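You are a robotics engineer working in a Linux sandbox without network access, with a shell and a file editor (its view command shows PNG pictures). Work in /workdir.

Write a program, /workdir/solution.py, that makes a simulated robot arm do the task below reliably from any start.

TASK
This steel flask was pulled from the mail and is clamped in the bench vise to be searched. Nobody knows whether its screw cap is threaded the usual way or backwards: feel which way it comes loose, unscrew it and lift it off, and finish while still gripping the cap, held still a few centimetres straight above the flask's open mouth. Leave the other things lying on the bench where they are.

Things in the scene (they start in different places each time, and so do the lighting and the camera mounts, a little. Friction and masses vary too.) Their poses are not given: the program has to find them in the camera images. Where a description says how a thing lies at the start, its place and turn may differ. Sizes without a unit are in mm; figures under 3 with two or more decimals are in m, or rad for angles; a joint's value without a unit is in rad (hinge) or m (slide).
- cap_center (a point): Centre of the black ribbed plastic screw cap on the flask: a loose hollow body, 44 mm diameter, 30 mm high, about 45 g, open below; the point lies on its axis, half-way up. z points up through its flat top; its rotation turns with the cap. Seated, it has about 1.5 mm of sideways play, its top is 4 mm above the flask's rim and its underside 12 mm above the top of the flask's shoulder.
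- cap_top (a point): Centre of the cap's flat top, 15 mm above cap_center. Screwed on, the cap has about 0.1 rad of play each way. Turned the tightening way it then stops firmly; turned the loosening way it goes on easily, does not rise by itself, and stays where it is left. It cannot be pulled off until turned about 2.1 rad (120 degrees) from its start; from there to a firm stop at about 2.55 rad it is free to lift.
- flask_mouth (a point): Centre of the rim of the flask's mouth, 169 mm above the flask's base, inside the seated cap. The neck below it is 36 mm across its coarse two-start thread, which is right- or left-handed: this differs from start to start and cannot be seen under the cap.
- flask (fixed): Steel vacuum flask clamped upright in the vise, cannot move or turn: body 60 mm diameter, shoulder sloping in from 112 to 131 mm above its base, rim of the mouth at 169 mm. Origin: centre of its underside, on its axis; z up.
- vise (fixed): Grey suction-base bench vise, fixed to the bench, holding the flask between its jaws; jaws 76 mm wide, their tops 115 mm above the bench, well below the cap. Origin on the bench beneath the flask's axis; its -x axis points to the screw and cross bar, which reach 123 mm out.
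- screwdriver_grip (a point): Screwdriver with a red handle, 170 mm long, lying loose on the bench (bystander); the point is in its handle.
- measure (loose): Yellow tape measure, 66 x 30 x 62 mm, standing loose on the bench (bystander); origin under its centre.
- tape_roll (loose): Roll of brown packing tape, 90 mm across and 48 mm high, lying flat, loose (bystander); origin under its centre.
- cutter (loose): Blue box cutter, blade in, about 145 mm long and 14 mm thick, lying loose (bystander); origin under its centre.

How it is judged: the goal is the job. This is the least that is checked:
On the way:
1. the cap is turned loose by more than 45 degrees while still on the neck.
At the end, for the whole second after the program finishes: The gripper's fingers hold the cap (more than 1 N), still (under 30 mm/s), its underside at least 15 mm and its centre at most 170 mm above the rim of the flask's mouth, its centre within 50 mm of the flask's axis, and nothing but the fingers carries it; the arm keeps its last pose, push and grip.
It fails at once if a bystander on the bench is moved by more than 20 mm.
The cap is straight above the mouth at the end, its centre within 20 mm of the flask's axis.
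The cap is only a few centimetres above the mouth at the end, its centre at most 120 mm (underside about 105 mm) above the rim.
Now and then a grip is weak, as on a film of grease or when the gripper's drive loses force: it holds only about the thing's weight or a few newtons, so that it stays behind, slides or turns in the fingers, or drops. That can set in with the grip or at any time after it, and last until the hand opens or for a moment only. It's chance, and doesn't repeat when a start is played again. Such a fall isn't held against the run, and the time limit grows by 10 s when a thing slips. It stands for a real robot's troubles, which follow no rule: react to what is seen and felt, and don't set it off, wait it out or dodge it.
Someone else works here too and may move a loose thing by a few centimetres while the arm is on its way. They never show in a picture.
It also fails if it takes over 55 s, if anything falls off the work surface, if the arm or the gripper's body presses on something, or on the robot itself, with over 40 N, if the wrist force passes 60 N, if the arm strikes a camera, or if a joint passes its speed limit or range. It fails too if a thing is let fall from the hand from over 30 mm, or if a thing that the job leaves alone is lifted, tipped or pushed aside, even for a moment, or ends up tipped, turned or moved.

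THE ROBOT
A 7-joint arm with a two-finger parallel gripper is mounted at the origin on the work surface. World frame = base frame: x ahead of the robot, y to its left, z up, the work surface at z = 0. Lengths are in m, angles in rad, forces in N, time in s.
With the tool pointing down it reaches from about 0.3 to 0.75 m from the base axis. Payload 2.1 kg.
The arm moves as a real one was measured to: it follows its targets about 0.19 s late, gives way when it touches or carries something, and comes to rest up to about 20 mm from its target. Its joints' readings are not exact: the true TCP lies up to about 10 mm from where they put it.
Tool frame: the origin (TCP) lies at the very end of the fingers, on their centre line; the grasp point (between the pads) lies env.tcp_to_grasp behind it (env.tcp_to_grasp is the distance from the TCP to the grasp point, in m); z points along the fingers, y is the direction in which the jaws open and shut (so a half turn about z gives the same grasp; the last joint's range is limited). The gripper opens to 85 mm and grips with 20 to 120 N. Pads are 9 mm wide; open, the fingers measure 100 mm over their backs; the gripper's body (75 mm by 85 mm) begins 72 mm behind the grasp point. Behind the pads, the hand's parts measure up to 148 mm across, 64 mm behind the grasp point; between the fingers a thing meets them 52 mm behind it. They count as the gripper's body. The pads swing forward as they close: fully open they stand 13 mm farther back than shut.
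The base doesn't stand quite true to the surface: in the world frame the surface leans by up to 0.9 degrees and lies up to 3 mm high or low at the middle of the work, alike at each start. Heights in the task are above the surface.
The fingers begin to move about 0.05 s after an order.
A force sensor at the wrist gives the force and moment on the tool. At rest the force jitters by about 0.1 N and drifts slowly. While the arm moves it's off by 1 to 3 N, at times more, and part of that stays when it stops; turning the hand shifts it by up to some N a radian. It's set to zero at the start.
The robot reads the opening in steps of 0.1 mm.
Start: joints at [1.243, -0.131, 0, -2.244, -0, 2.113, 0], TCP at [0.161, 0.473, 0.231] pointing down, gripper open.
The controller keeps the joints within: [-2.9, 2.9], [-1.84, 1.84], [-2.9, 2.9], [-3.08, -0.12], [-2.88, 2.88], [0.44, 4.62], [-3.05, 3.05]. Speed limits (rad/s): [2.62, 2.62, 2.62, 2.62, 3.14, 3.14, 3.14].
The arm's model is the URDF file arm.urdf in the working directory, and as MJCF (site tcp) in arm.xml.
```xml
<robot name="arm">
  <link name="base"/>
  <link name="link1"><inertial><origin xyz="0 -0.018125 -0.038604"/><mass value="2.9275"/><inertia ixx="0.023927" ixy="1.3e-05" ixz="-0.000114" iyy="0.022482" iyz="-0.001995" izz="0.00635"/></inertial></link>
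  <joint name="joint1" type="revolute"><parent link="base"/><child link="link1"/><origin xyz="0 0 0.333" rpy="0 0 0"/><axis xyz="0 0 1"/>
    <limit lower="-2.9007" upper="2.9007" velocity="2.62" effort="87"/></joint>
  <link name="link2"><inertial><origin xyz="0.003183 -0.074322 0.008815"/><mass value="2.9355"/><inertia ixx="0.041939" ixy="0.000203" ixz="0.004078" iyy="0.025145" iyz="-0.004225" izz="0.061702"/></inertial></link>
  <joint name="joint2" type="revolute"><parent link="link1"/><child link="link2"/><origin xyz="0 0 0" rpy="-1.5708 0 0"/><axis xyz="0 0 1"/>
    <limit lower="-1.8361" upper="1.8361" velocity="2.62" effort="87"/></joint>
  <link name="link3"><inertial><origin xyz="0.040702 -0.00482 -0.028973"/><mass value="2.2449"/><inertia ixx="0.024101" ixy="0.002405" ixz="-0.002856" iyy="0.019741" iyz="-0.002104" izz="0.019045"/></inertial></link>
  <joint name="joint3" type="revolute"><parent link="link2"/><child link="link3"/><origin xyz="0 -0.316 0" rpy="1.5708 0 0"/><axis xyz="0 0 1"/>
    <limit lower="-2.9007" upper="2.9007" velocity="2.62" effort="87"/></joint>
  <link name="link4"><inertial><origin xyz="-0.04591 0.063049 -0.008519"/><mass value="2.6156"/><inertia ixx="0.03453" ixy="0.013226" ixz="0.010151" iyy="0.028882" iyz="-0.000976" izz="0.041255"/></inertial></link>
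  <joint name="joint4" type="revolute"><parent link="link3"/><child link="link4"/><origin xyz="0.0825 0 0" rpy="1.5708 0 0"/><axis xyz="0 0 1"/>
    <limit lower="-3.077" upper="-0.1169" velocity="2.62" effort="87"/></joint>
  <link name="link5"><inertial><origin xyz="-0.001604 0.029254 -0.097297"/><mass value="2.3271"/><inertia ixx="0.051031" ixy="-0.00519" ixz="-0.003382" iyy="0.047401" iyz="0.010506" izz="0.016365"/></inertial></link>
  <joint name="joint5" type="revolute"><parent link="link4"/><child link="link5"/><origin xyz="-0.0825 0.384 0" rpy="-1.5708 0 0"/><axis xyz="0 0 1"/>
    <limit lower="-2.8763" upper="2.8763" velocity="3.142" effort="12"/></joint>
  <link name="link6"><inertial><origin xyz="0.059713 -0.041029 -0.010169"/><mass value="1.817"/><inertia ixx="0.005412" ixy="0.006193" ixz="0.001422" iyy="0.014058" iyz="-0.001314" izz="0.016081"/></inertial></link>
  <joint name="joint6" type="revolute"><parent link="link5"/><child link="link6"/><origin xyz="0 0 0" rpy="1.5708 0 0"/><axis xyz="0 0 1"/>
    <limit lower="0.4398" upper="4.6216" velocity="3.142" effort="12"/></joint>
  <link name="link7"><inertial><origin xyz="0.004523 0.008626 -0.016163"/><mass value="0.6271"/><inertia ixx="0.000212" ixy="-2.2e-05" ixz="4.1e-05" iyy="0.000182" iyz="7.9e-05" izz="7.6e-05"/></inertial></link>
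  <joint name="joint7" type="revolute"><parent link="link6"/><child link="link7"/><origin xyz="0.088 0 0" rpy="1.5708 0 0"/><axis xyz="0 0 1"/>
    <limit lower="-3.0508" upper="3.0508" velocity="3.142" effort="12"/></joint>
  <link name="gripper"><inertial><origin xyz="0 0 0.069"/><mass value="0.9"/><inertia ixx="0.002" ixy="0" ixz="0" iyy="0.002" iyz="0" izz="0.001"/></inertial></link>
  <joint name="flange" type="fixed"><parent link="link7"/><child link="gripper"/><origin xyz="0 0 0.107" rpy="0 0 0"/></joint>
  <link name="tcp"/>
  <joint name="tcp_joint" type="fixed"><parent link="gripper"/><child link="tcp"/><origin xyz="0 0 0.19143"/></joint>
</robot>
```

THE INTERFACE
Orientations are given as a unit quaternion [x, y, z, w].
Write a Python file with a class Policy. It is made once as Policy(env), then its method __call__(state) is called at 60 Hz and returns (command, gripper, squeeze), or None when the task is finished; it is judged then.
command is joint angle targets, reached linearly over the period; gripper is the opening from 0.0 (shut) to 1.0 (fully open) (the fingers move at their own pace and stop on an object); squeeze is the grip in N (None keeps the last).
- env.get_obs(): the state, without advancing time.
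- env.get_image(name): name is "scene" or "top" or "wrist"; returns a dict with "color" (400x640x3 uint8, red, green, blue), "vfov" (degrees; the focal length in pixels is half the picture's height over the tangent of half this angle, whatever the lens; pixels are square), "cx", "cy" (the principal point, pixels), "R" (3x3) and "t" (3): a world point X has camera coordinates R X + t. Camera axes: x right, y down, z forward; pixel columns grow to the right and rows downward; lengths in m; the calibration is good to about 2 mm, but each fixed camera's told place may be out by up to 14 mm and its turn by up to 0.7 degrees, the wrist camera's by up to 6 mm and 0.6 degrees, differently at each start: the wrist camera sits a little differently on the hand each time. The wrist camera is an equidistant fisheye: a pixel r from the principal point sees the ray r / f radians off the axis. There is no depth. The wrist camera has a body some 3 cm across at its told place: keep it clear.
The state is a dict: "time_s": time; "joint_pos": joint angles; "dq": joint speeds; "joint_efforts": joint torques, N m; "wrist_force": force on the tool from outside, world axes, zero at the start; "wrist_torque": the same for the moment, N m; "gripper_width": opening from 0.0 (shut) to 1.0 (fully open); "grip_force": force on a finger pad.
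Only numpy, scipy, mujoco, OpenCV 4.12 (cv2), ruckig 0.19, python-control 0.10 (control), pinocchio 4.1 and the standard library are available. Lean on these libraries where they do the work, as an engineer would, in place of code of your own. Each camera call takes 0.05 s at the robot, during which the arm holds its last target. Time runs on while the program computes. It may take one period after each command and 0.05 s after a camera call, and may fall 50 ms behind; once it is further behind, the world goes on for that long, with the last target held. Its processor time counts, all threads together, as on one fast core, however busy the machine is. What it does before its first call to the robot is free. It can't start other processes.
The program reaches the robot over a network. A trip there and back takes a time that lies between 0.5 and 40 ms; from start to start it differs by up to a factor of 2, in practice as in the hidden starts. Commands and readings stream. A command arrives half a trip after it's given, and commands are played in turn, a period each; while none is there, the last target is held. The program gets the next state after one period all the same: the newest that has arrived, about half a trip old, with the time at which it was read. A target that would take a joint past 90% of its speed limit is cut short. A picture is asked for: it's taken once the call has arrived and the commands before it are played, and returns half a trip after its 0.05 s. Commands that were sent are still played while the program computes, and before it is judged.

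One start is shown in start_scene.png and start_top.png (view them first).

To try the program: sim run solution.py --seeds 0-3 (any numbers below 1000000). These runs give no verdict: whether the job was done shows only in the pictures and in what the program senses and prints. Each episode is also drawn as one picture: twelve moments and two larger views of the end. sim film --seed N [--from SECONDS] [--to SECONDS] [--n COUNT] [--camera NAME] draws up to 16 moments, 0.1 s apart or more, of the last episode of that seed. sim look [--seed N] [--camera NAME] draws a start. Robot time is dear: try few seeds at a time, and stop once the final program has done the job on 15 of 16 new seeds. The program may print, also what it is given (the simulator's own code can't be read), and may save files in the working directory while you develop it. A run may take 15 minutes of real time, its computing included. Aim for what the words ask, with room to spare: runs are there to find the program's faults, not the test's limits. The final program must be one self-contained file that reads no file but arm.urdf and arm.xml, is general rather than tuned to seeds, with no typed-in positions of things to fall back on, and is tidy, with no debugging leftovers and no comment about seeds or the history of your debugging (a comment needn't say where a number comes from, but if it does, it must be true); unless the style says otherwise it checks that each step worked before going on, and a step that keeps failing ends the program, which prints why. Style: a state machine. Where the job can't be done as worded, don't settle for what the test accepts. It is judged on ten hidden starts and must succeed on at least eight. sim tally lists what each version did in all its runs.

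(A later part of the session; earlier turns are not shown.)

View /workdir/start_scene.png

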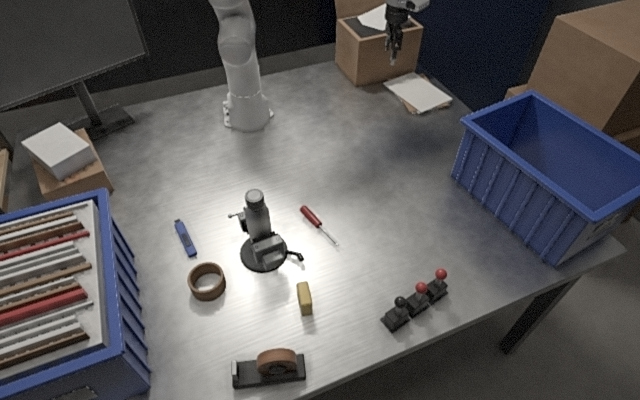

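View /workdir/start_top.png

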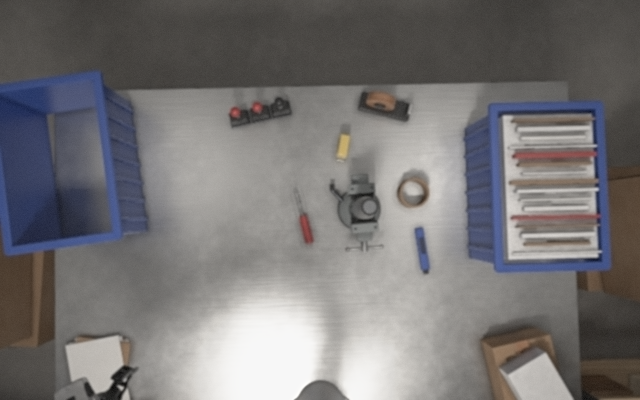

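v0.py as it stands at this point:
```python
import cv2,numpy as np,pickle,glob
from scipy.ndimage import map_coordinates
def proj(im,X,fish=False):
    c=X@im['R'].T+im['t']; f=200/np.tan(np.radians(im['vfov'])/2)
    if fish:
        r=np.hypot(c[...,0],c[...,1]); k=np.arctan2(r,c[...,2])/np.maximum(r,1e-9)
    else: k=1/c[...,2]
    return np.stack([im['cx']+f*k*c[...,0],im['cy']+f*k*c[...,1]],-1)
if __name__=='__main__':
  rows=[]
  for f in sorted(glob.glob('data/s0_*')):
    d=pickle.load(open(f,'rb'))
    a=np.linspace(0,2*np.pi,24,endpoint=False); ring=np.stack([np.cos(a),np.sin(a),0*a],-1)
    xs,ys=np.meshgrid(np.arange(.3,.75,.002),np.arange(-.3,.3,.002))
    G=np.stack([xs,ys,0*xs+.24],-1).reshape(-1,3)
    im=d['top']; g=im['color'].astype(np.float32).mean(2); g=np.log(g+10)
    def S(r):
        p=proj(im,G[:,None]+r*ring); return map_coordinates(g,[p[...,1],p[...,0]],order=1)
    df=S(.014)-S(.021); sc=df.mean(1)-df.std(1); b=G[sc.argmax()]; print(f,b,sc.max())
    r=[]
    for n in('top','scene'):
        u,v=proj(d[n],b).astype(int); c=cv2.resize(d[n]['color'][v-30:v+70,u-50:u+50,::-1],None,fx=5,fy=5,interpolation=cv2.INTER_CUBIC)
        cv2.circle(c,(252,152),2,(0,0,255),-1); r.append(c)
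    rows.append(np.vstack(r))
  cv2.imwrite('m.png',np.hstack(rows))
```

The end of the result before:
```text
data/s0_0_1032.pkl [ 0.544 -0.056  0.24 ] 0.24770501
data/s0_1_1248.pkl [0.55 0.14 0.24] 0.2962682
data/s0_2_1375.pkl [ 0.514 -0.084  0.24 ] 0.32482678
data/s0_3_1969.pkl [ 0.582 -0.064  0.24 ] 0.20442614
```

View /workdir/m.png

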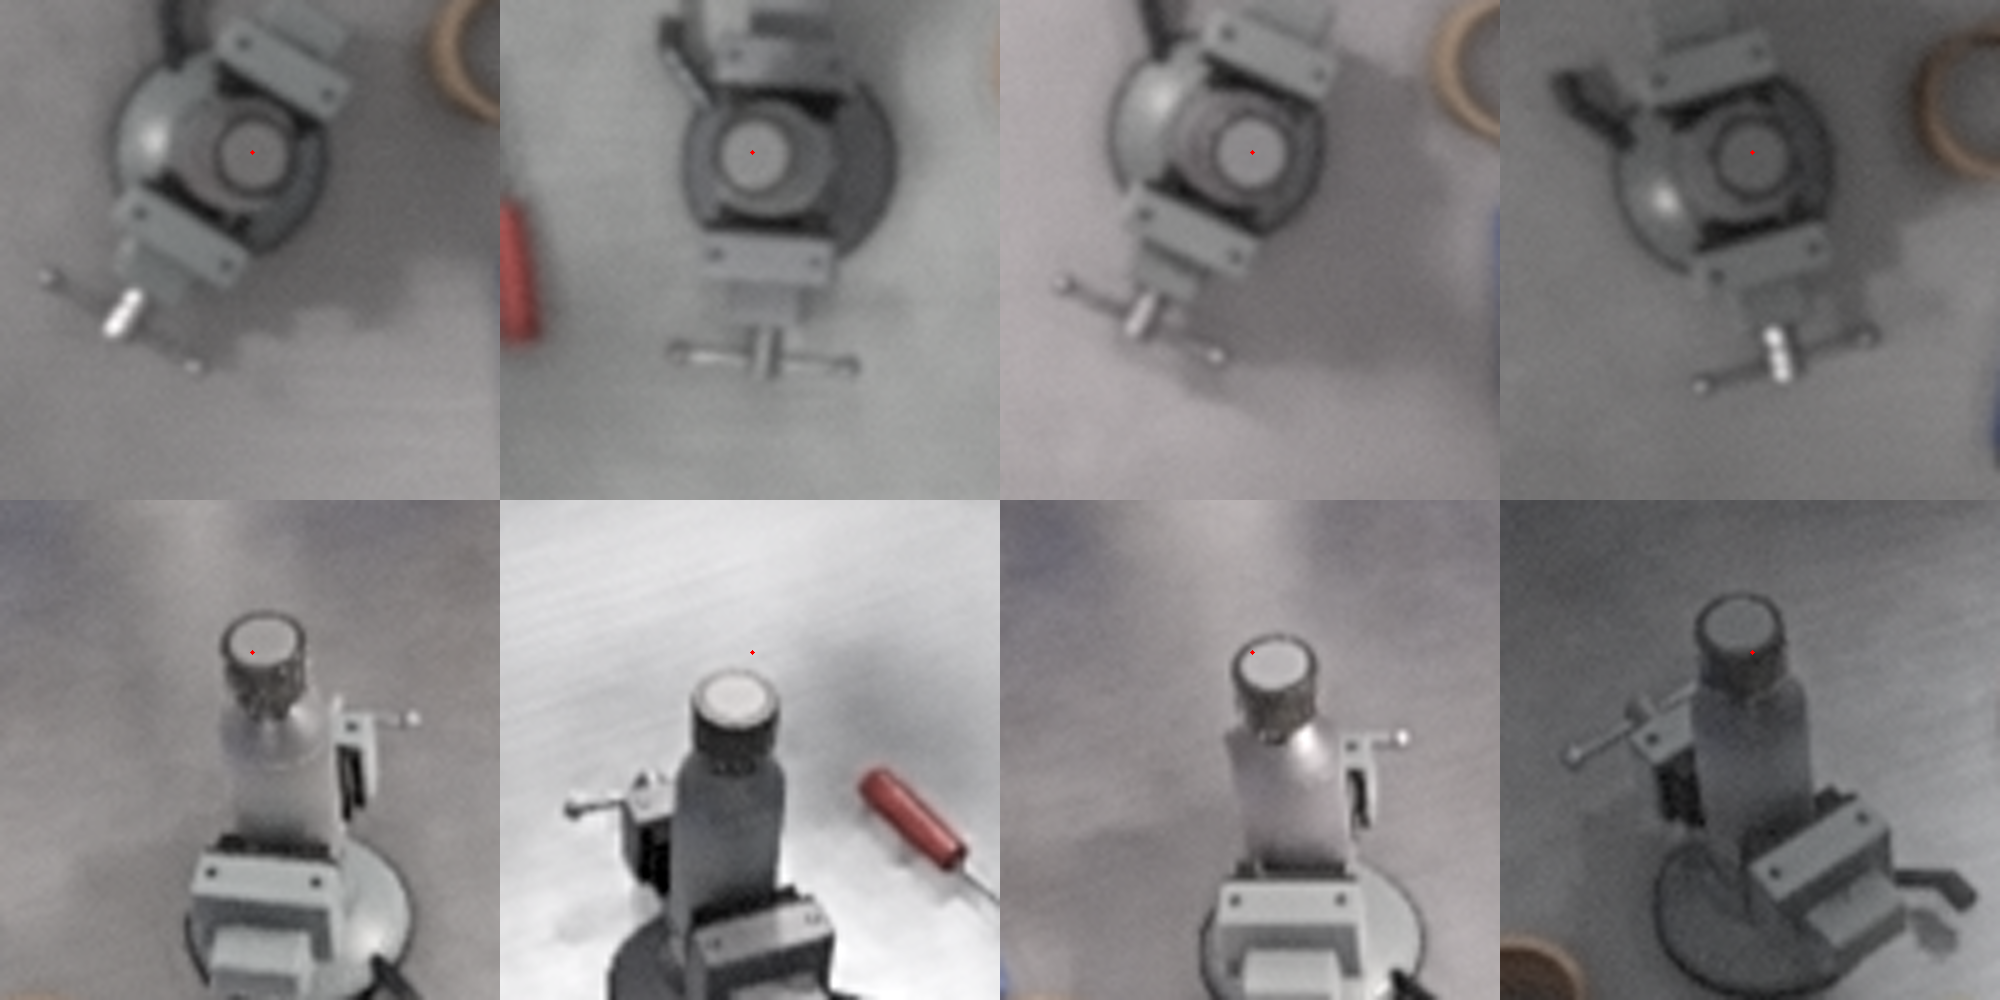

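```bash
cd /workdir; cat > probe1.py <<'E'
import numpy as np, pickle, time, os, mujoco, cv2
from collections import deque
from scipy.ndimage import map_coordinates
from ruckig import Ruckig, InputParameter, OutputParameter, Result
DT=1/60
def proj(im,X):
    c=X@im['R'].T+im['t']; f=200/np.tan(np.radians(im['vfov'])/2)
    return np.stack([im['cx']+f*c[...,0]/c[...,2],im['cy']+f*c[...,1]/c[...,2]],-1)
class Policy:
    def __init__(s, env):
        s.env=env; s.m=mujoco.MjModel.from_xml_path('arm.xml'); s.d=mujoco.MjData(s.m)
        s.g=s.run(); s.log=[]; s.ims=[]; s.off=np.zeros(7); s.ki=0; s.grip=1.; s.sq=40
    def fk(s,q):
        s.d.qpos[:]=q; mujoco.mj_kinematics(s.m,s.d); return s.d.site_xpos[0].copy(), s.d.site_xmat[0].reshape(3,3).copy()
    def ik(s,x,q):
        q=q.copy(); q[6]=x[3]; q[0]=np.arctan2(x[1],x[0]); q[2]=q[4]=0
        for _ in range(3):
            q[5]=q[1]-q[3]
            p,R=s.fk(q); mujoco.mj_comPos(s.m,s.d); J=np.zeros((3,7)); mujoco.mj_jacSite(s.m,s.d,J,None,0)
            dq=np.linalg.lstsq(np.stack([J[:,1]+J[:,5],J[:,3]-J[:,5]],1),x[:3]-p,rcond=None)[0]
            q[1]+=dq[0]; q[3]+=dq[1]
        q[5]=q[1]-q[3]
        return q
    def __call__(s, st):
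        s.st=st
        try: next(s.g)
        except StopIteration:
            pickle.dump((s.log,s.ims),open(f'/workdir/data/p1_{s.cap[0]:.3f}_{s.cap[1]:.3f}.pkl','wb')); print(s.cap); return None
        s.qr=s.ik(s.x,s.qr); s.h.append(s.qr)
        s.off+=s.ki*DT*(s.h[0]-st['joint_pos'])
        s.log.append(dict(st,x=s.x.copy(),qr=s.qr,cmd=s.qr+s.off))
        return s.qr+s.off, s.grip, s.sq
    def move(s,goal,v=.3,w=1.5):
        o=Ruckig(4,DT); i=InputParameter(4); out=OutputParameter(4)
        i.current_position=list(s.x); i.target_position=list(goal); i.max_velocity=[v]*3+[w]; i.max_acceleration=[.8]*3+[4]; i.max_jerk=[5]*3+[30]
        while True:
            r=o.update(i,out); out.pass_to_input(i); s.x=np.array(out.new_position); yield
            if r!=Result.Working: break
    def wait(s,t):
        for _ in range(int(t/DT)): yield
    def snap(s,*n):
        for k in n: s.ims.append((k,s.env.get_image(k),s.st))
    def run(s):
        s.qr=s.st['joint_pos'].copy(); s.x=np.r_[s.fk(s.qr)[0],0]; s.h=deque([s.qr]*13,13)
        s.snap('top','scene','wrist')
        a=np.linspace(0,2*np.pi,16,endpoint=False); ring=np.stack([np.cos(a),np.sin(a),0*a],-1)
        xs,ys=np.meshgrid(np.arange(.35,.7,.003),np.arange(-.25,.25,.003))
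        G=np.stack([xs,ys,0*xs+.24],-1).reshape(-1,3)
        im=s.ims[0][1]; g=np.log(im['color'].astype(np.float32).mean(2)+10)
        def S(r):
            p=proj(im,G[:,None]+r*ring); return map_coordinates(g,[p[...,1],p[...,0]],order=1)
        df=S(.014)-S(.021); sc=df.mean(1)-df.std(1); c=s.cap=G[sc.argmax()]
        yield from s.move([s.x[0]+.03,s.x[1]-.03,.36,0])
        yield from s.move([c[0],c[1],.36,0])
        yield from s.wait(1); s.snap('wrist','scene')
        s.ki=2.
        yield from s.wait(2.5); s.snap('wrist')
        yield from s.move([c[0],c[1],.285,0],.1)
        yield from s.wait(1.5); s.snap('wrist','scene')
        for a in (-1.5,1.5,0):
            yield from s.move([c[0],c[1],.285,a],.1)
            yield from s.wait(.7); s.snap('wrist')
        yield from s.move([c[0]+.005,c[1]+.005,.285,0],.1)
        yield from s.wait(2.); s.snap('wrist')
        s.grip=.52
        yield from s.wait(.8); s.snap('wrist')
        s.grip=0
        yield from s.wait(.8); s.snap('wrist')
E
sim run probe1.py --seeds 0-1; ls data
```

```text
seed 0: ran (22.97 s)
  peaks (forces smoothed over 0.04 s; joint_speed as a share of its limit): {'wrist_N': 1.88, 'joint_speed': 0.49}
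  printed:
    [ 0.581 -0.064  0.24 ]
seed 1: ran (22.41 s)
  peaks (forces smoothed over 0.04 s; joint_speed as a share of its limit): {'wrist_N': 1.95, 'joint_speed': 0.49}
  printed:
    [0.551 0.14  0.24 ]
seed 0 drawn, picture: /workdir/pics/film_6_0.png
seed 1 drawn, picture: /workdir/pics/film_6_1.png
2 run
p1_0.551_0.140.pkl
p1_0.581_-0.064.pkl
s0_0_1032.pkl
s0_1_1248.pkl
s0_2_1375.pkl
s0_3_1969.pkl
```

```bash
cd /workdir; python -c "import matplotlib; print(matplotlib.__version__)"; cat > a1.py <<'E'
import pickle,glob,cv2,numpy as np,mujoco
np.set_printoptions(precision=4,suppress=True,linewidth=200)
m=mujoco.MjModel.from_xml_path('arm.xml'); d=mujoco.MjData(m)
def fk(q):
    d.qpos[:]=q; mujoco.mj_kinematics(m,d); return d.site_xpos[0].copy(), d.site_xmat[0].reshape(3,3).copy()
if __name__=='__main__':
  out=[]
  for f in sorted(glob.glob('data/p1_*')):
    log,ims=pickle.load(open(f,'rb'))
    W=[(i,s) for k,i,s in ims if k=='wrist']
    out+= [W[k][0]['color'][...,::-1] for k in (2,3,4,5,8,9)]
    for i,s in W:
        p,R=fk(s['joint_pos']); print(round(s['time_s'],2),p,R.T@(-i['R'].T@i['t']-p),(i['R']@R)[2],s['gripper_width'])
    if '0.581' in f:
      for l in log[::15]:
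        print('%.2f'%l['time_s'],l['x'],((fk(l['joint_pos'])[0]-l['x'][:3])*1e3).round(1),((l['cmd']-l['joint_pos'])*1e3).round(0),l['wrist_force'].round(1),l['wrist_torque'].round(2))
  cv2.imwrite('m.png',np.vstack([np.hstack(out[i:i+3]) for i in (0,3,6,9)]))
E
python a1.py
```

View /workdir/m.png

```text
3.11.2
0.0 [0.1608 0.4729 0.2272] [-0.07   -0.0056 -0.1717] [0.2478 0.0008 0.9688] 1.0004215456674472
3.91 [0.5563 0.1392 0.3516] [-0.07   -0.0056 -0.1717] [0.2478 0.0008 0.9688] 1.0004215456674472
6.52 [0.5516 0.1403 0.3606] [-0.07   -0.0056 -0.1717] [0.2478 0.0008 0.9688] 1.0004215456674472
9.1 [0.5505 0.1398 0.2838] [-0.07   -0.0056 -0.1717] [0.2478 0.0008 0.9688] 1.0004215456674472
11.43 [0.5515 0.1398 0.285 ] [-0.07   -0.0056 -0.1717] [0.2478 0.0008 0.9688] 1.0004215456674472
14.69 [0.5515 0.1404 0.2852] [-0.07   -0.0056 -0.1717] [0.2478 0.0008 0.9688] 1.0004215456674472
16.97 [0.5512 0.141  0.2852] [-0.07   -0.0056 -0.1717] [0.2478 0.0008 0.9688] 1.0004215456674472
19.35 [0.5563 0.1447 0.285 ] [-0.07   -0.0056 -0.1717] [0.2478 0.0008 0.9688] 1.0004215456674472
20.21 [0.5562 0.145  0.285 ] [-0.07   -0.0056 -0.1717] [0.2478 0.0008 0.9688] 0.5198126463700234
21.06 [0.5562 0.145  0.285 ] [-0.07   -0.0056 -0.1717] [0.2478 0.0008 0.9688] 0.0
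0.0 [0.1608 0.4729 0.2272] [-0.07   -0.0056 -0.1717] [0.2478 0.0008 0.9688] 1.0004215456674472
4.4 [ 0.5863 -0.0659  0.3513] [-0.07   -0.0056 -0.1717] [0.2478 0.0008 0.9688] 1.0004215456674472
7.02 [ 0.5819 -0.0641  0.3607] [-0.07   -0.0056 -0.1717] [0.2478 0.0008 0.9688] 1.0004215456674472
9.61 [ 0.579  -0.0638  0.2841] [-0.07   -0.0056 -0.1718] [0.2479 0.0008 0.9688] 1.0004215456674472
11.93 [ 0.5821 -0.0644  0.2847] [-0.07   -0.0056 -0.1717] [0.2478 0.0008 0.9688] 1.0004215456674472
15.21 [ 0.581  -0.0641  0.2849] [-0.07   -0.0056 -0.1717] [0.2478 0.0008 0.9688] 1.0004215456674472
17.48 [ 0.5811 -0.0639  0.2851] [-0.07   -0.0056 -0.1717] [0.2478 0.0008 0.9688] 1.0004215456674472
19.88 [ 0.5861 -0.0591  0.285 ] [-0.07   -0.0056 -0.1717] [0.2478 0.0008 0.9688] 1.0004215456674472
20.74 [ 0.5861 -0.0591  0.285 ] [-0.07   -0.0056 -0.1717] [0.2478 0.0008 0.9688] 0.5198126463700234
21.6 [ 0.5861 -0.0591  0.285 ] [-0.07   -0.0056 -0.1717] [0.2478 0.0008 0.9688] 0.0
0.00 [0.1608 0.4729 0.2272 0.    ] [-0.  0. -0.] [-0. -6. -0. -9.  0. 11. -0.] [0. 0. 0.] [-0. -0. -0.]
0.42 [0.1674 0.4662 0.242  0.    ] [ -6.5   6.4 -15.6] [-17. -35.   0.   1.   0. -26.  -0.] [-0.5  0.  -0.3] [0.01 0.02 0.01]
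0.67 [0.1766 0.4571 0.2993 0.    ] [ -7.9  13.  -63.6] [ -26.  -80.    2.   80.    0. -153.   -0.] [-0.3  0.5 -1.4] [ 0.02  0.02 -0.01]
0.92 [0.1857 0.4479 0.3509 0.    ] [ -6.1  13.7 -54.9] [ -25.  -53.    3.   84.    0. -132.   -0.] [-0.1 -0.2 -1. ] [-0.   -0.   -0.01]
1.17 [0.1908 0.4429 0.36   0.    ] [-2.4  8.5 -9.7] [-15. -10.   3.  17.   0. -40.   0.] [ 0.3 -0.3  1.1] [-0.05  0.   -0.01]
1.42 [0.2056 0.4281 0.36   0.    ] [-12.9  19.4  -4.1] [-45. -26.   4. -12.   0. -27.  -0.] [-0.4  0.5 -0.4] [0.   0.04 0.  ]
1.67 [0.2562 0.3681 0.36   0.    ] [-39.5  63.4  -5.5] [-147. -103.    4.  -84.    0.  -22.   -0.] [-0.4  0.9  0.2] [ 0.12  0.11 -0.  ]
1.92 [0.3107 0.2931 0.36   0.    ] [-31.7  75.2  -6.4] [-172. -114.    6.  -89.    0.  -19.    0.] [2.3 0.2 0.4] [ 0.04 -0.07  0.01]
2.17 [0.3651 0.2181 0.36   0.    ] [-29.9  68.   -3.3] [-177.  -48.   10.  -34.    0.  -14.    1.] [ 0.8 -0.7 -0.5] [-0.02 -0.07 -0.02]
2.42 [0.4195 0.1431 0.36   0.    ] [-35.4  62.8  -2.9] [-173.   25.   10.   30.    0.   -7.    1.] [ 2.3 -0.7  0.1] [-0.02 -0.07 -0.03]
2.67 [0.4739 0.0681 0.36   0.    ] [-49.3  57.2  -5.2] [-154.  106.   10.  113.    0.   -2.    1.] [ 1.8 -1.6 -0.5] [-0.06 -0.05 -0.01]
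2.92 [ 0.5284 -0.0065  0.36    0.    ] [-55.   58.1  -4. ] [-131.  157.   10.  176.    0.  -15.    1.] [ 3.3 -2.  -0.2] [-0.05 -0.09 -0.03]
3.17 [ 0.5736 -0.0566  0.36    0.    ] [-46.1  37.3  -4.4] [-72. 156.  10. 196.   0. -43.   1.] [ 1.7 -3.2 -0.6] [-0.13 -0.1  -0.03]
3.42 [ 0.581 -0.064  0.36   0.   ] [-6.7  1.3 -9.2] [-11.  36.  10.  71.   0. -49.   1.] [ 2.5 -4.1  0.4] [-0.18 -0.17 -0.03]
3.67 [ 0.581 -0.064  0.36   0.   ] [  4.9  -2.3 -11.8] [ -6.  -7.   9.  24.   0. -40.   1.] [ 2.5 -2.7 -0.4] [-0.06 -0.12 -0.03]
3.92 [ 0.581 -0.064  0.36   0.   ] [ 5.4 -1.9 -8.7] [ -6.  -7.   8.  16.   0. -34.   1.] [ 2.3 -2.6 -0.2] [-0.07 -0.08 -0.03]
4.17 [ 0.581 -0.064  0.36   0.   ] [ 5.3 -1.9 -8.7] [ -6.  -7.   8.  16.   0. -34.   1.] [ 2.1 -2.7 -0. ] [-0.08 -0.08 -0.05]
4.53 [ 0.581 -0.064  0.36   0.   ] [ 5.3 -1.9 -8.7] [ -6.  -7.   8.  17.   0. -36.   1.] [ 2.2 -2.5 -0.2] [-0.07 -0.09 -0.03]
4.78 [ 0.581 -0.064  0.36   0.   ] [ 4.3 -1.6 -8. ] [ -9. -10.  12.  23.   0. -46.   2.] [ 2.2 -2.8 -0.3] [-0.07 -0.08 -0.04]
5.03 [ 0.581 -0.064  0.36   0.   ] [ 2.9 -0.4 -4.3] [-12. -14.  14.  16.   0. -41.   2.] [ 2.4 -2.7 -0.1] [-0.07 -0.09 -0.04]
5.28 [ 0.581 -0.064  0.36   0.   ] [ 2.3  0.2 -1.8] [-15. -17.  15.   9.   0. -35.   2.] [ 2.5 -2.8 -0. ] [-0.08 -0.09 -0.02]
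5.53 [ 0.581 -0.064  0.36   0.   ] [ 1.9  0.4 -1.2] [-17. -20.  17.   5.   0. -33.   3.] [ 2.4 -2.8 -0.1] [-0.08 -0.11 -0.03]
5.78 [ 0.581 -0.064  0.36   0.   ] [ 1.5  0.5 -0.7] [-20. -22.  19.   2.   0. -32.   3.] [ 2.4 -2.8  0. ] [-0.07 -0.11 -0.03]
6.03 [ 0.581 -0.064  0.36   0.   ] [1.1 0.2 0.2] [-19. -23.  19.  -1.   0. -30.   4.] [ 2.5 -2.6 -0. ] [-0.05 -0.08 -0.02]
6.28 [ 0.581 -0.064  0.36   0.   ] [ 0.9 -0.   0.7] [-18. -24.  18.  -3.   0. -28.   4.] [ 2.2 -2.6 -0.2] [-0.06 -0.1  -0.04]
6.53 [ 0.581 -0.064  0.36   0.   ] [ 0.9 -0.1  0.7] [-18. -25.  18.  -6.   0. -27.   5.] [ 2.4 -2.6  0. ] [-0.07 -0.11 -0.03]
6.78 [ 0.581 -0.064  0.36   0.   ] [ 0.9 -0.1  0.7] [-18. -26.  18.  -9.   0. -25.   5.] [ 2.4 -2.4 -0. ] [-0.07 -0.09 -0.03]
7.09 [ 0.581 -0.064  0.36   0.   ] [ 0.9 -0.1  0.8] [-18. -28.  18. -12.   0. -24.   6.] [ 2.3 -2.4 -0.2] [-0.06 -0.11 -0.03]
7.34 [ 0.581  -0.064   0.3458  0.    ] [ 0.8 -0.1 14.8] [-18. -30.  18. -52.   0.  14.   6.] [ 2.6 -2.7  0.2] [-0.07 -0.1  -0.03]
7.59 [ 0.581  -0.064   0.3208  0.    ] [-4.5  0.3 26.9] [-17. -30.  18. -93.   0.  78.   7.] [ 2.3 -2.6  0.2] [-0.06 -0.12 -0.03]
7.84 [ 0.581  -0.064   0.2958  0.    ] [-4.3  0.3 23.5] [-17. -24.  18. -86.   0.  84.   7.] [ 2.7 -2.4  0.2] [-0.07 -0.13 -0.03]
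8.09 [ 0.581 -0.064  0.285  0.   ] [-4.3  0.4  7.6] [-17. -19.  18. -41.   0.  43.   8.] [ 2.1 -2.3 -0.1] [-0.06 -0.1  -0.03]
8.34 [ 0.581 -0.064  0.285  0.   ] [-4.3  0.4 -1.7] [-17. -18.  17. -16.   0.  21.   8.] [ 2.2 -2.8  0.4] [-0.08 -0.1  -0.04]
8.59 [ 0.581 -0.064  0.285  0.   ] [-2.8  0.3 -1.3] [-17. -15.  17. -10.   0.  15.   9.] [ 2.3 -2.6 -0.1] [-0.07 -0.09 -0.03]
8.84 [ 0.581 -0.064  0.285  0.   ] [-2.3  0.2 -1.2] [-17. -12.  17.  -5.   0.  12.   9.] [ 2.3 -2.6  0.1] [-0.06 -0.1  -0.03]
9.09 [ 0.581 -0.064  0.285  0.   ] [-2.1  0.2 -1.1] [-17.  -9.  17.   1.   0.   9.  10.] [ 2.1 -2.6  0.1] [-0.07 -0.1  -0.03]
9.34 [ 0.581 -0.064  0.285  0.   ] [-2.1  0.2 -1.1] [-17.  -6.  17.   6.   0.   6.  10.] [ 2.3 -2.7  0.1] [-0.07 -0.1  -0.03]
9.59 [ 0.581 -0.064  0.285  0.   ] [-2.   0.2 -1. ] [-16.  -3.  17.  11.   0.   4.  11.] [ 2.3 -2.7  0.2] [-0.07 -0.1  -0.03]
9.95 [ 0.581  -0.064   0.285  -0.0702] [-1.3  0.2  0. ] [-16.   1.  17.  14.   0.   1. -59.] [ 2.3 -2.8  0.3] [-0.08 -0.09 -0.03]
10.20 [ 0.581  -0.064   0.285  -0.3688] [-0.7  1.1  0.5] [ -16.    4.   14.   17.    0.   -2. -260.] [ 1.9 -1.9 -0.4] [-0.06 -0.09 -0.03]
10.45 [ 0.581  -0.064   0.285  -0.7438] [-0.2  0.4  0.4] [ -15.    5.   13.   18.    0.   -4. -325.] [ 1.8 -0.9 -0.3] [-0.05 -0.07 -0.04]
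10.70 [ 0.581  -0.064   0.285  -1.1188] [ 0.4 -0.3 -0.2] [ -13.    3.   12.   18.    0.   -7. -332.] [ 2.2 -1.2  1.1] [-0.02 -0.02 -0.03]
10.95 [ 0.581  -0.064   0.285  -1.4236] [ 0.8 -0.4 -0.5] [ -11.    1.   11.   18.    0.   -9. -263.] [ 1.2 -0.5  0.1] [-0.04 -0.    0.01]
11.20 [ 0.581 -0.064  0.285 -1.5  ] [ 0.9 -0.4 -0.5] [-10.   1.  10.  18.   0. -12. -86.] [-0.8  0.6 -0.2] [-0.05  0.03  0.  ]
11.45 [ 0.581 -0.064  0.285 -1.5  ] [ 1.  -0.4 -0.4] [ -9.   1.   9.  18.   0. -14. -21.] [-0.6  0.1 -0.1] [-0.05  0.04 -0.01]
11.70 [ 0.581 -0.064  0.285 -1.5  ] [ 1.  -0.4 -0.3] [ -8.   1.   8.  19.   0. -17. -10.] [-0.5  0.2  0. ] [-0.04  0.03  0.01]
12.01 [ 0.581  -0.064   0.285  -1.4998] [ 1.1 -0.4 -0.3] [ -6.   0.   7.  19.   0. -19.  -2.] [-0.4  0.1  0. ] [-0.04  0.03  0.  ]
12.26 [ 0.581  -0.064   0.285  -1.4031] [ 1.1 -0.4 -0.3] [ -5.   0.   6.  20.   0. -22. 100.] [-0.4  0.5  0.1] [-0.04  0.04  0.01]
12.51 [ 0.581  -0.064   0.285  -1.0812] [ 1.1 -0.4 -0.3] [ -4.  -0.   5.  20.   0. -24. 287.] [-0.4  1.1 -0.3] [-0.04  0.03  0.01]
12.76 [ 0.581  -0.064   0.285  -0.7062] [ 1.2 -0.4 -0.2] [ -3.  -0.   4.  21.   0. -27. 334.] [ 0.5 -0.2  0.4] [-0.03 -0.01  0.01]
13.01 [ 0.581  -0.064   0.285  -0.3312] [ 1.3 -0.4 -0.1] [ -1.  -0.   3.  21.   0. -29. 338.] [ 2.  -1.8  0.1] [-0.05 -0.05 -0.02]
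13.26 [ 0.581  -0.064   0.285   0.0438] [ 1.3 -0.4 -0. ] [ -0.  -1.   2.  21.   0. -32. 335.] [ 2.1 -1.5  0.1] [-0.04 -0.07 -0.03]
13.51 [ 0.581  -0.064   0.285   0.4187] [ 1.3 -0.4 -0. ] [  1.  -1.   1.  21.   0. -34. 332.] [ 2.1 -2.4 -0.1] [-0.07 -0.12 -0.03]
13.76 [ 0.581  -0.064   0.285   0.7937] [ 1.3 -0.4 -0. ] [  2.  -1.   0.  21.   0. -37. 331.] [ 2.  -4.2  0.2] [-0.1  -0.1  -0.04]
14.01 [ 0.581  -0.064   0.285   1.1686] [ 0.7 -0.4 -0.2] [  3.  -1.  -0.  22.   0. -37. 330.] [ 1.  -5.1  0.7] [-0.15 -0.12 -0.05]
14.26 [ 0.581  -0.064   0.285   1.4469] [ 0.2 -0.2 -0.3] [  5.  -2.  -1.  22.   0. -36. 243.] [ 0.5 -5.8 -0.5] [-0.17 -0.09 -0.04]
14.51 [ 0.581 -0.064  0.285  1.5  ] [-0.1 -0.1 -0.3] [  6.  -2.  -2.  22.   0. -35.  74.] [-0.1 -5.4  0.6] [-0.19 -0.09 -0.06]
14.76 [ 0.581 -0.064  0.285  1.5  ] [-0.1 -0.1 -0.2] [  7.  -2.  -3.  21.   0. -35.  25.] [-0.3 -5.6 -0.1] [-0.21 -0.08 -0.04]
15.01 [ 0.581 -0.064  0.285  1.5  ] [-0.1 -0.1 -0.1] [  8.  -2.  -4.  21.   0. -34.  16.] [-0.4 -5.6  0. ] [-0.2  -0.08 -0.04]
15.32 [ 0.581  -0.064   0.285   1.4985] [-0.  -0.1 -0.1] [  9.  -2.  -5.  21.   0. -34.   8.] [-0.2 -5.8  0.1] [-0.2  -0.09 -0.05]
15.57 [ 0.581 -0.064  0.285  1.372] [ 0.1  0.6 -0.1] [   9.   -3.   -6.   20.    0.  -34. -121.] [-0.1 -5.9  0.1] [-0.22 -0.1  -0.05]
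15.82 [ 0.581  -0.064   0.285   1.0312] [ 0.2  1.5 -0. ] [   7.   -3.   -7.   20.    0.  -34. -294.] [ 0.3 -5.5  0.2] [-0.19 -0.09 -0.06]
16.07 [ 0.581  -0.064   0.285   0.6562] [0.2 1.3 0. ] [   7.   -3.   -8.   20.    0.  -33. -330.] [ 1.7 -5.6  0.2] [-0.17 -0.12 -0.05]
16.32 [ 0.581  -0.064   0.285   0.2827] [0.2 0.5 0.1] [   6.   -3.   -7.   19.    0.  -33. -330.] [ 2.2 -4.3  0.1] [-0.13 -0.11 -0.06]
16.57 [ 0.581  -0.064   0.285   0.0342] [0.1 0.1 0.1] [   6.   -3.   -7.   19.    0.  -33. -218.] [ 2.  -3.2  0.2] [-0.08 -0.11 -0.04]
16.82 [ 0.581 -0.064  0.285  0.   ] [0.1 0.1 0.1] [  6.  -4.  -6.  18.   0. -33. -56.] [ 2.6 -2.6  0.3] [-0.08 -0.09 -0.03]
17.07 [ 0.581 -0.064  0.285  0.   ] [0.1 0.1 0.1] [  6.  -4.  -6.  18.   0. -32. -17.] [ 2.4 -2.8  0.1] [-0.06 -0.11 -0.04]
17.32 [ 0.581 -0.064  0.285  0.   ] [0.1 0.1 0.1] [  5.  -4.  -6.  18.   1. -32.  -8.] [ 2.5 -2.7  0.2] [-0.08 -0.12 -0.03]
17.62 [ 0.5818 -0.0632  0.285   0.    ] [-0.7 -0.7  0.1] [  7.  -2.  -6.  20.   1. -32.  -2.] [ 2.4 -2.7  0.2] [-0.07 -0.1  -0.02]
17.88 [ 0.586 -0.059  0.285  0.   ] [-4.1 -4.2  0.6] [ 13.   9.  -6.  33.   1. -36.   5.] [ 2.4 -2.6 -0.2] [-0.07 -0.08 -0.03]
18.12 [ 0.586 -0.059  0.285  0.   ] [-1.3 -1.   0.9] [  9.   8.  -6.  30.   1. -37.  12.] [ 2.4 -2.4  0.1] [-0.05 -0.1  -0.03]
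18.38 [ 0.586 -0.059  0.285  0.   ] [-0.2 -0.8  0. ] [  9.   5.  -5.  28.   1. -38.  19.] [ 2.3 -2.6  0.2] [-0.07 -0.1  -0.03]
18.62 [ 0.586 -0.059  0.285  0.   ] [ 0.1 -0.9 -0.1] [  9.   3.  -5.  26.   1. -37.  25.] [ 2.3 -2.7 -0.1] [-0.08 -0.11 -0.02]
18.88 [ 0.586 -0.059  0.285  0.   ] [ 0.1 -0.7  0. ] [ 10.   2.  -5.  25.   1. -36.  27.] [ 2.3 -2.7  0. ] [-0.08 -0.09 -0.03]
19.12 [ 0.586 -0.059  0.285  0.   ] [ 0.2 -0.3  0. ] [  9.   2.  -5.  24.   1. -36.  26.] [ 2.4 -2.9  0.2] [-0.06 -0.1  -0.02]
19.38 [ 0.586 -0.059  0.285  0.   ] [ 0.1 -0.1  0. ] [  9.   2.  -5.  24.   1. -36.  24.] [ 2.2 -2.6 -0. ] [-0.08 -0.1  -0.01]
19.62 [ 0.586 -0.059  0.285  0.   ] [ 0.1 -0.1  0. ] [  9.   1.  -4.  23.   1. -36.  23.] [ 2.5 -2.5 -0. ] [-0.07 -0.09 -0.03]
19.88 [ 0.586 -0.059  0.285  0.   ] [ 0.1 -0.1  0. ] [  9.   1.  -4.  23.   1. -36.  23.] [ 2.3 -2.6  0.1] [-0.06 -0.11 -0.04]
20.19 [ 0.586 -0.059  0.285  0.   ] [ 0.1 -0.1  0. ] [  8.   1.  -4.  23.   1. -35.  23.] [ 2.5 -2.6  0. ] [-0.06 -0.11 -0.03]
20.44 [ 0.586 -0.059  0.285  0.   ] [ 0.1 -0.1  0. ] [  8.   1.  -4.  22.   1. -35.  23.] [ 2.5 -2.5  0.1] [-0.06 -0.1  -0.04]
20.69 [ 0.586 -0.059  0.285  0.   ] [ 0.1 -0.1  0. ] [  8.   0.  -4.  22.   1. -35.  23.] [ 2.6 -2.6  0.3] [-0.07 -0.1  -0.03]
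21.00 [ 0.586 -0.059  0.285  0.   ] [ 0.1 -0.1  0. ] [  8.   0.  -4.  22.   1. -35.  23.] [ 2.4 -2.6  0.1] [-0.05 -0.09 -0.04]
21.25 [ 0.586 -0.059  0.285  0.   ] [ 0.1 -0.1  0. ] [  8.  -0.  -3.  21.   1. -35.  23.] [ 2.5 -2.5 -0. ] [-0.07 -0.11 -0.03]
21.50 [ 0.586 -0.059  0.285  0.   ] [ 0.1 -0.1  0. ] [  8.  -0.  -3.  21.   1. -34.  23.] [ 2.4 -2.5  0. ] [-0.06 -0.11 -0.02]
```

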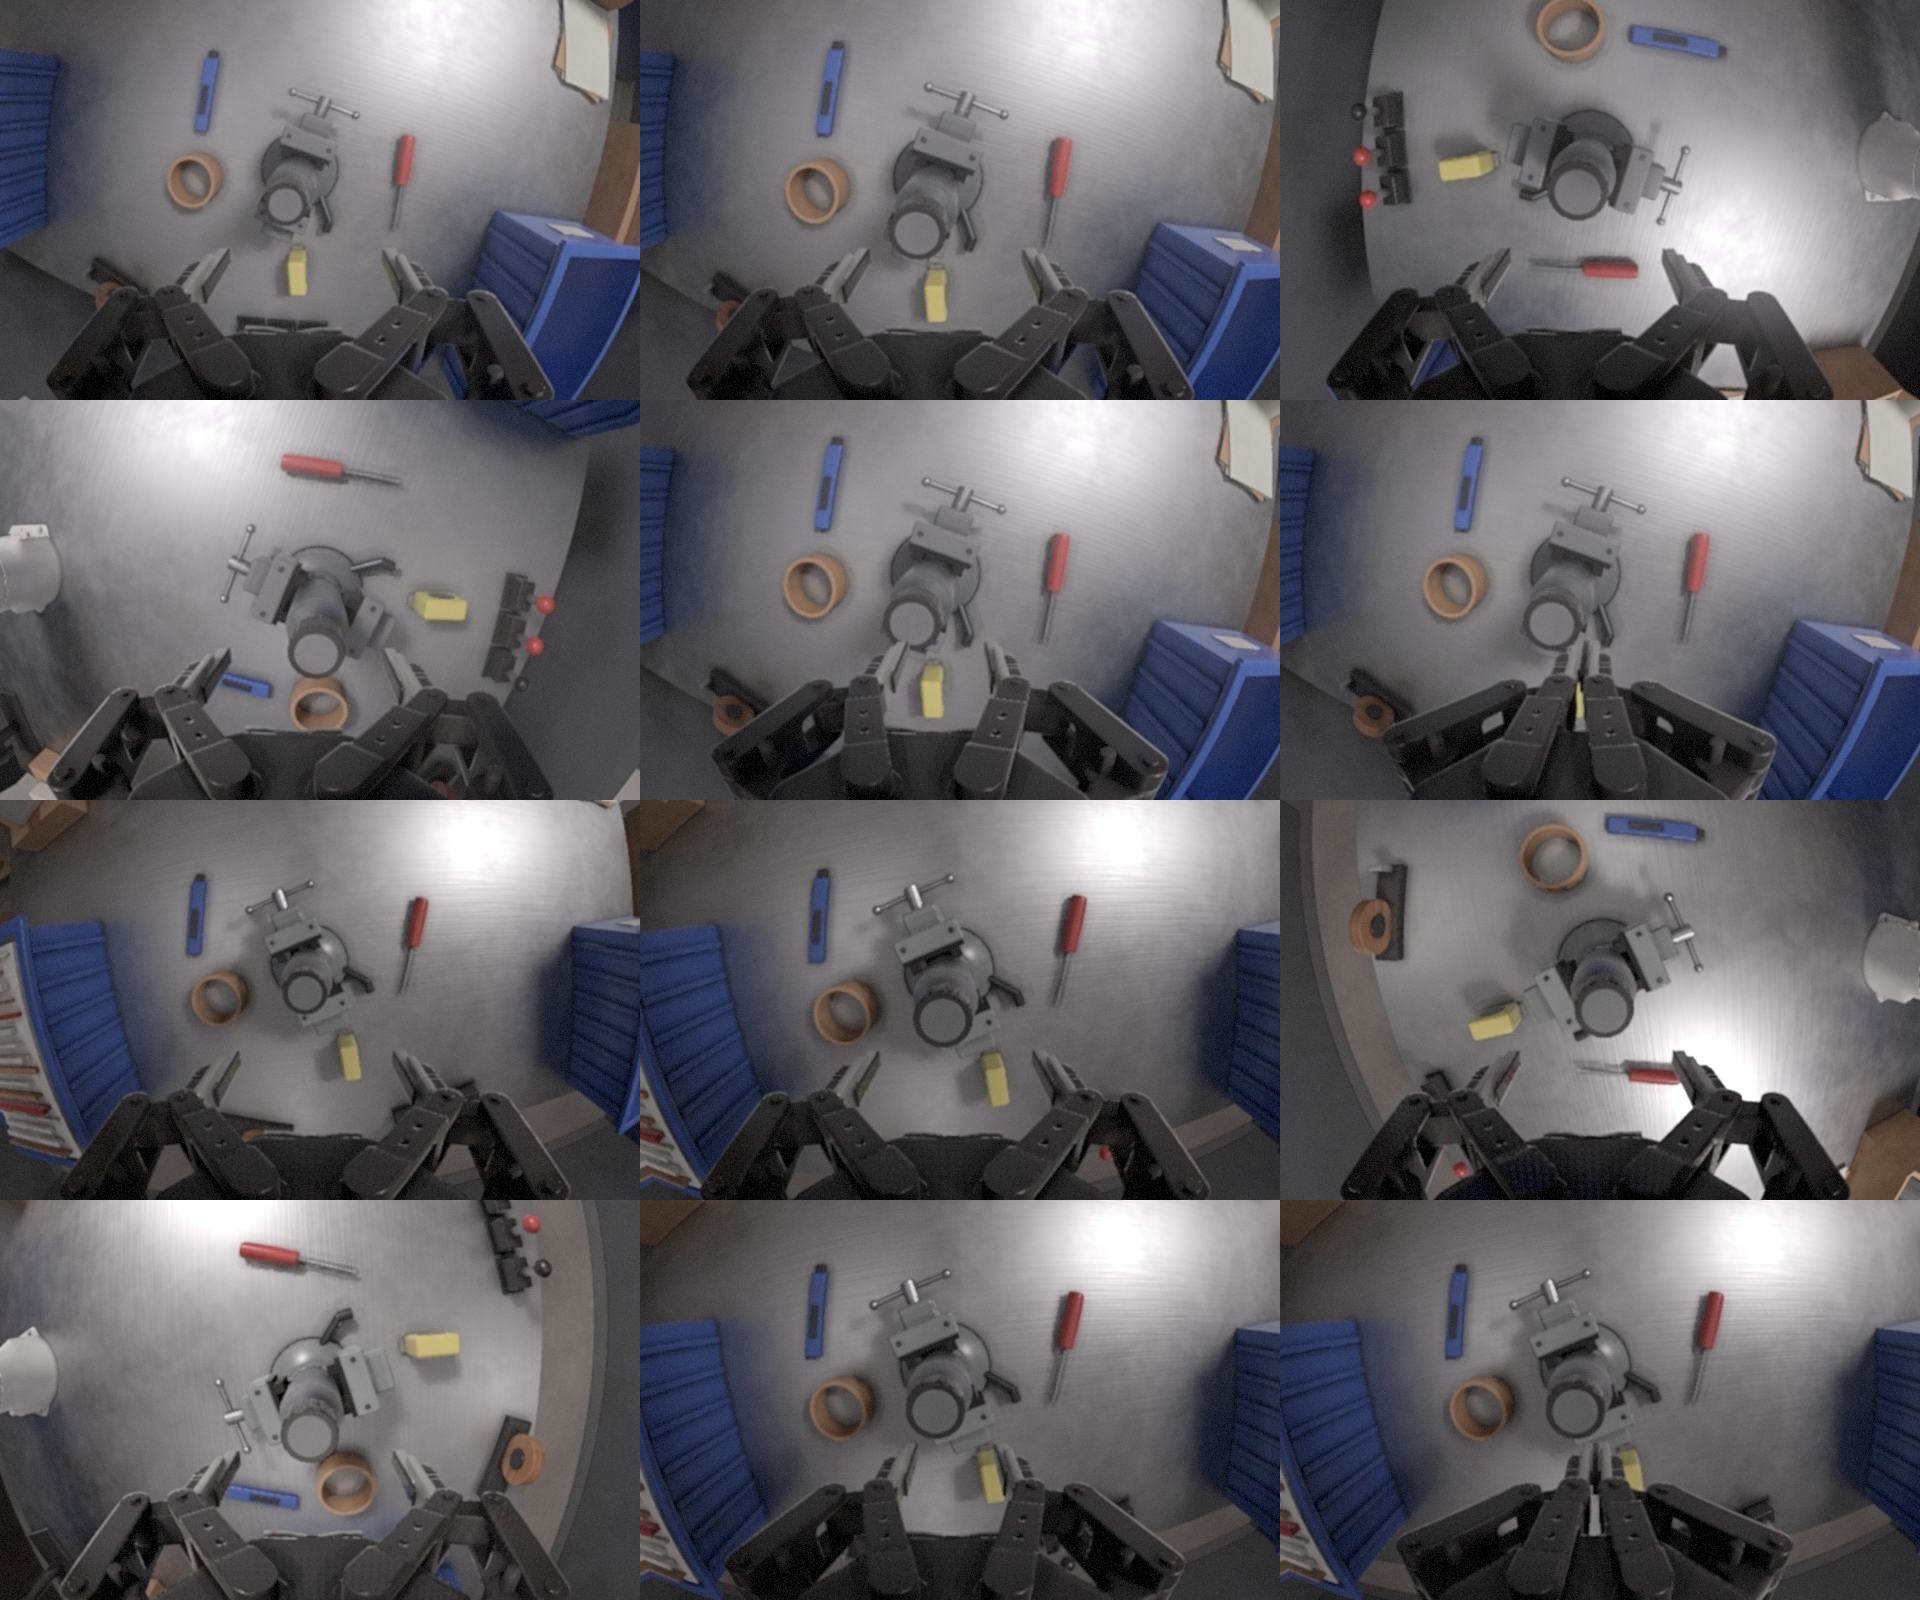

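```bash
cd /workdir; cat > a2.py <<'E'
from a1 import *
from v0 import proj
from scipy.ndimage import map_coordinates
from scipy.optimize import least_squares
def ring(n):
    a=np.linspace(0,2*np.pi,n,endpoint=False); return np.stack([np.cos(a),np.sin(a),0*a],-1)
def fit(im,c):
    g=cv2.GaussianBlur(np.log(im['color'].astype(np.float32).mean(2)+10),(0,0),.8)
    def S(X):
        p=proj(im,X,True); return map_coordinates(g,[p[...,1],p[...,0]],order=1)
    xs,ys=np.meshgrid(*[np.arange(-.04,.04,.0015)]*2); G=c+np.stack([xs,ys,0*xs],-1).reshape(-1,3)
    df=S(G[:,None]+.015*ring(16))-S(G[:,None]+.020*ring(16)); sc=df.mean(1)-df.std(1); b=G[sc.argmax()]
    rs=np.arange(.012,.026,.0002); U=ring(48)
    for _ in range(2):
        P=S(b+U[:,None]*rs[None,:,None]); dP=np.gradient(P,axis=1); r=rs[dP[:,:45].argmin(1)]
        E=b+U*r[:,None]
        s=least_squares(lambda p:np.linalg.norm(E[:,:2]-p[:2],axis=1)-p[2],[*b[:2],.018],loss='soft_l1',f_scale=.0003,x_scale=.001)
        b=np.r_[s.x[:2],b[2]]
    return b,s.x[2],np.median(abs(s.fun)),sc.max(),P.mean(0)
crops=[]
for f in sorted(glob.glob('data/p1_*')):
    log,ims=pickle.load(open(f,'rb'))
    W=[(i,s) for k,i,s in ims if k=='wrist'][1:8]
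    c=np.r_[log[-1]['x'][:2],.24]; obs=[]
    for i,s in W:
        b,r,e,sc,P=fit(i,c); print(b,r*1e3,e*1e3,sc); obs.append((b,r,-i['R'].T@i['t'],fk(s['joint_pos'])[1]))
        u,v=proj(i,b,True).astype(int); crops.append(cv2.resize(i['color'][v-50:v+50,u-50:u+50,::-1],None,fx=4,fy=4,interpolation=cv2.INTER_CUBIC))
    print(np.exp(P[::3]).round())
    def res(p):
        return np.concatenate([(o+(b-o)*p[5]/r+R@np.r_[p[3:5],0]-p[:3])*[1,1,.3] for b,r,o,R in obs])*1e3
    s=least_squares(res,[*c,0,0,.018]); print(s.x,'\n',s.fun.reshape(-1,3).round(2))
cv2.imwrite('m.png',np.vstack([np.hstack(crops[1:6]),np.hstack(crops[8:13])]))
E
python a2.py
```

View /workdir/m.png

```text
[0.5685 0.113  0.24  ] 16.98687058149232 0.1821178680466492 0.42806193
[0.5685 0.1128 0.24  ] 16.943354647454267 0.14325497786749422 0.42417842
[0.5683 0.1149 0.24  ] 17.03507375545153 0.18961508380923275 0.45754993
[0.5675 0.1222 0.24  ] 16.8994916531562 0.09725567067627935 0.3775354
[0.5609 0.1136 0.24  ] 16.9552931153958 0.14032003223482178 0.43537635
[0.5683 0.1149 0.24  ] 16.99730278282617 0.1507518078785984 0.44835895
[0.5682 0.1148 0.24  ] 17.03603228823913 0.12615386892910613 0.45596153
[129. 129. 129. 130. 130. 129. 125. 116. 104.  92.  83.  78.  77.  78.  80.  83.  88.  94. 100. 104. 107. 109. 111. 112.]
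[ 0.5638  0.118   0.242  -0.0028 -0.0045  0.0168] 
 [[ 0.22 -1.23  0.15]
 [ 0.39 -1.4  -0.03]
 [-0.31  0.71  0.16]
 [-0.22  0.4  -0.35]
 [ 0.39  0.26 -0.13]
 [-0.13  0.65  0.02]
 [-0.34  0.62  0.17]]
[ 0.5786 -0.0751  0.24  ] 16.991121240490628 0.14951707907920853 0.38455892
[ 0.5786 -0.0753  0.24  ] 16.968146904611622 0.18007877359487237 0.36755747
[ 0.579  -0.0728  0.24  ] 16.93214681222345 0.10477464624383641 0.4762593
[ 0.5743 -0.0696  0.24  ] 16.783105517698658 0.15851013178204942 0.41274846
[ 0.5758 -0.0777  0.24  ] 16.739355457556012 0.14034211213408143 0.33416423
[ 0.5789 -0.0728  0.24  ] 16.96053563259529 0.11910556472144625 0.4648301
[ 0.579  -0.0729  0.24  ] 16.971762662293237 0.18979021810721503 0.48524383
[100. 100. 100. 100. 100.  99.  95.  87.  76.  65.  58.  55.  54.  55.  59.  65.  73.  81.  88.  94.  96.  98.  98.  97.]
[ 0.5743 -0.0742  0.2366 -0.0054  0.0008  0.0172] 
 [[-0.5  -1.33  0.19]
 [-0.35 -1.59  0.06]
 [ 0.18  0.88  0.17]
 [ 0.17  0.58 -0.42]
 [ 0.6  -0.12 -0.59]
 [-0.03  0.88  0.28]
 [-0.05  0.7   0.32]]
```

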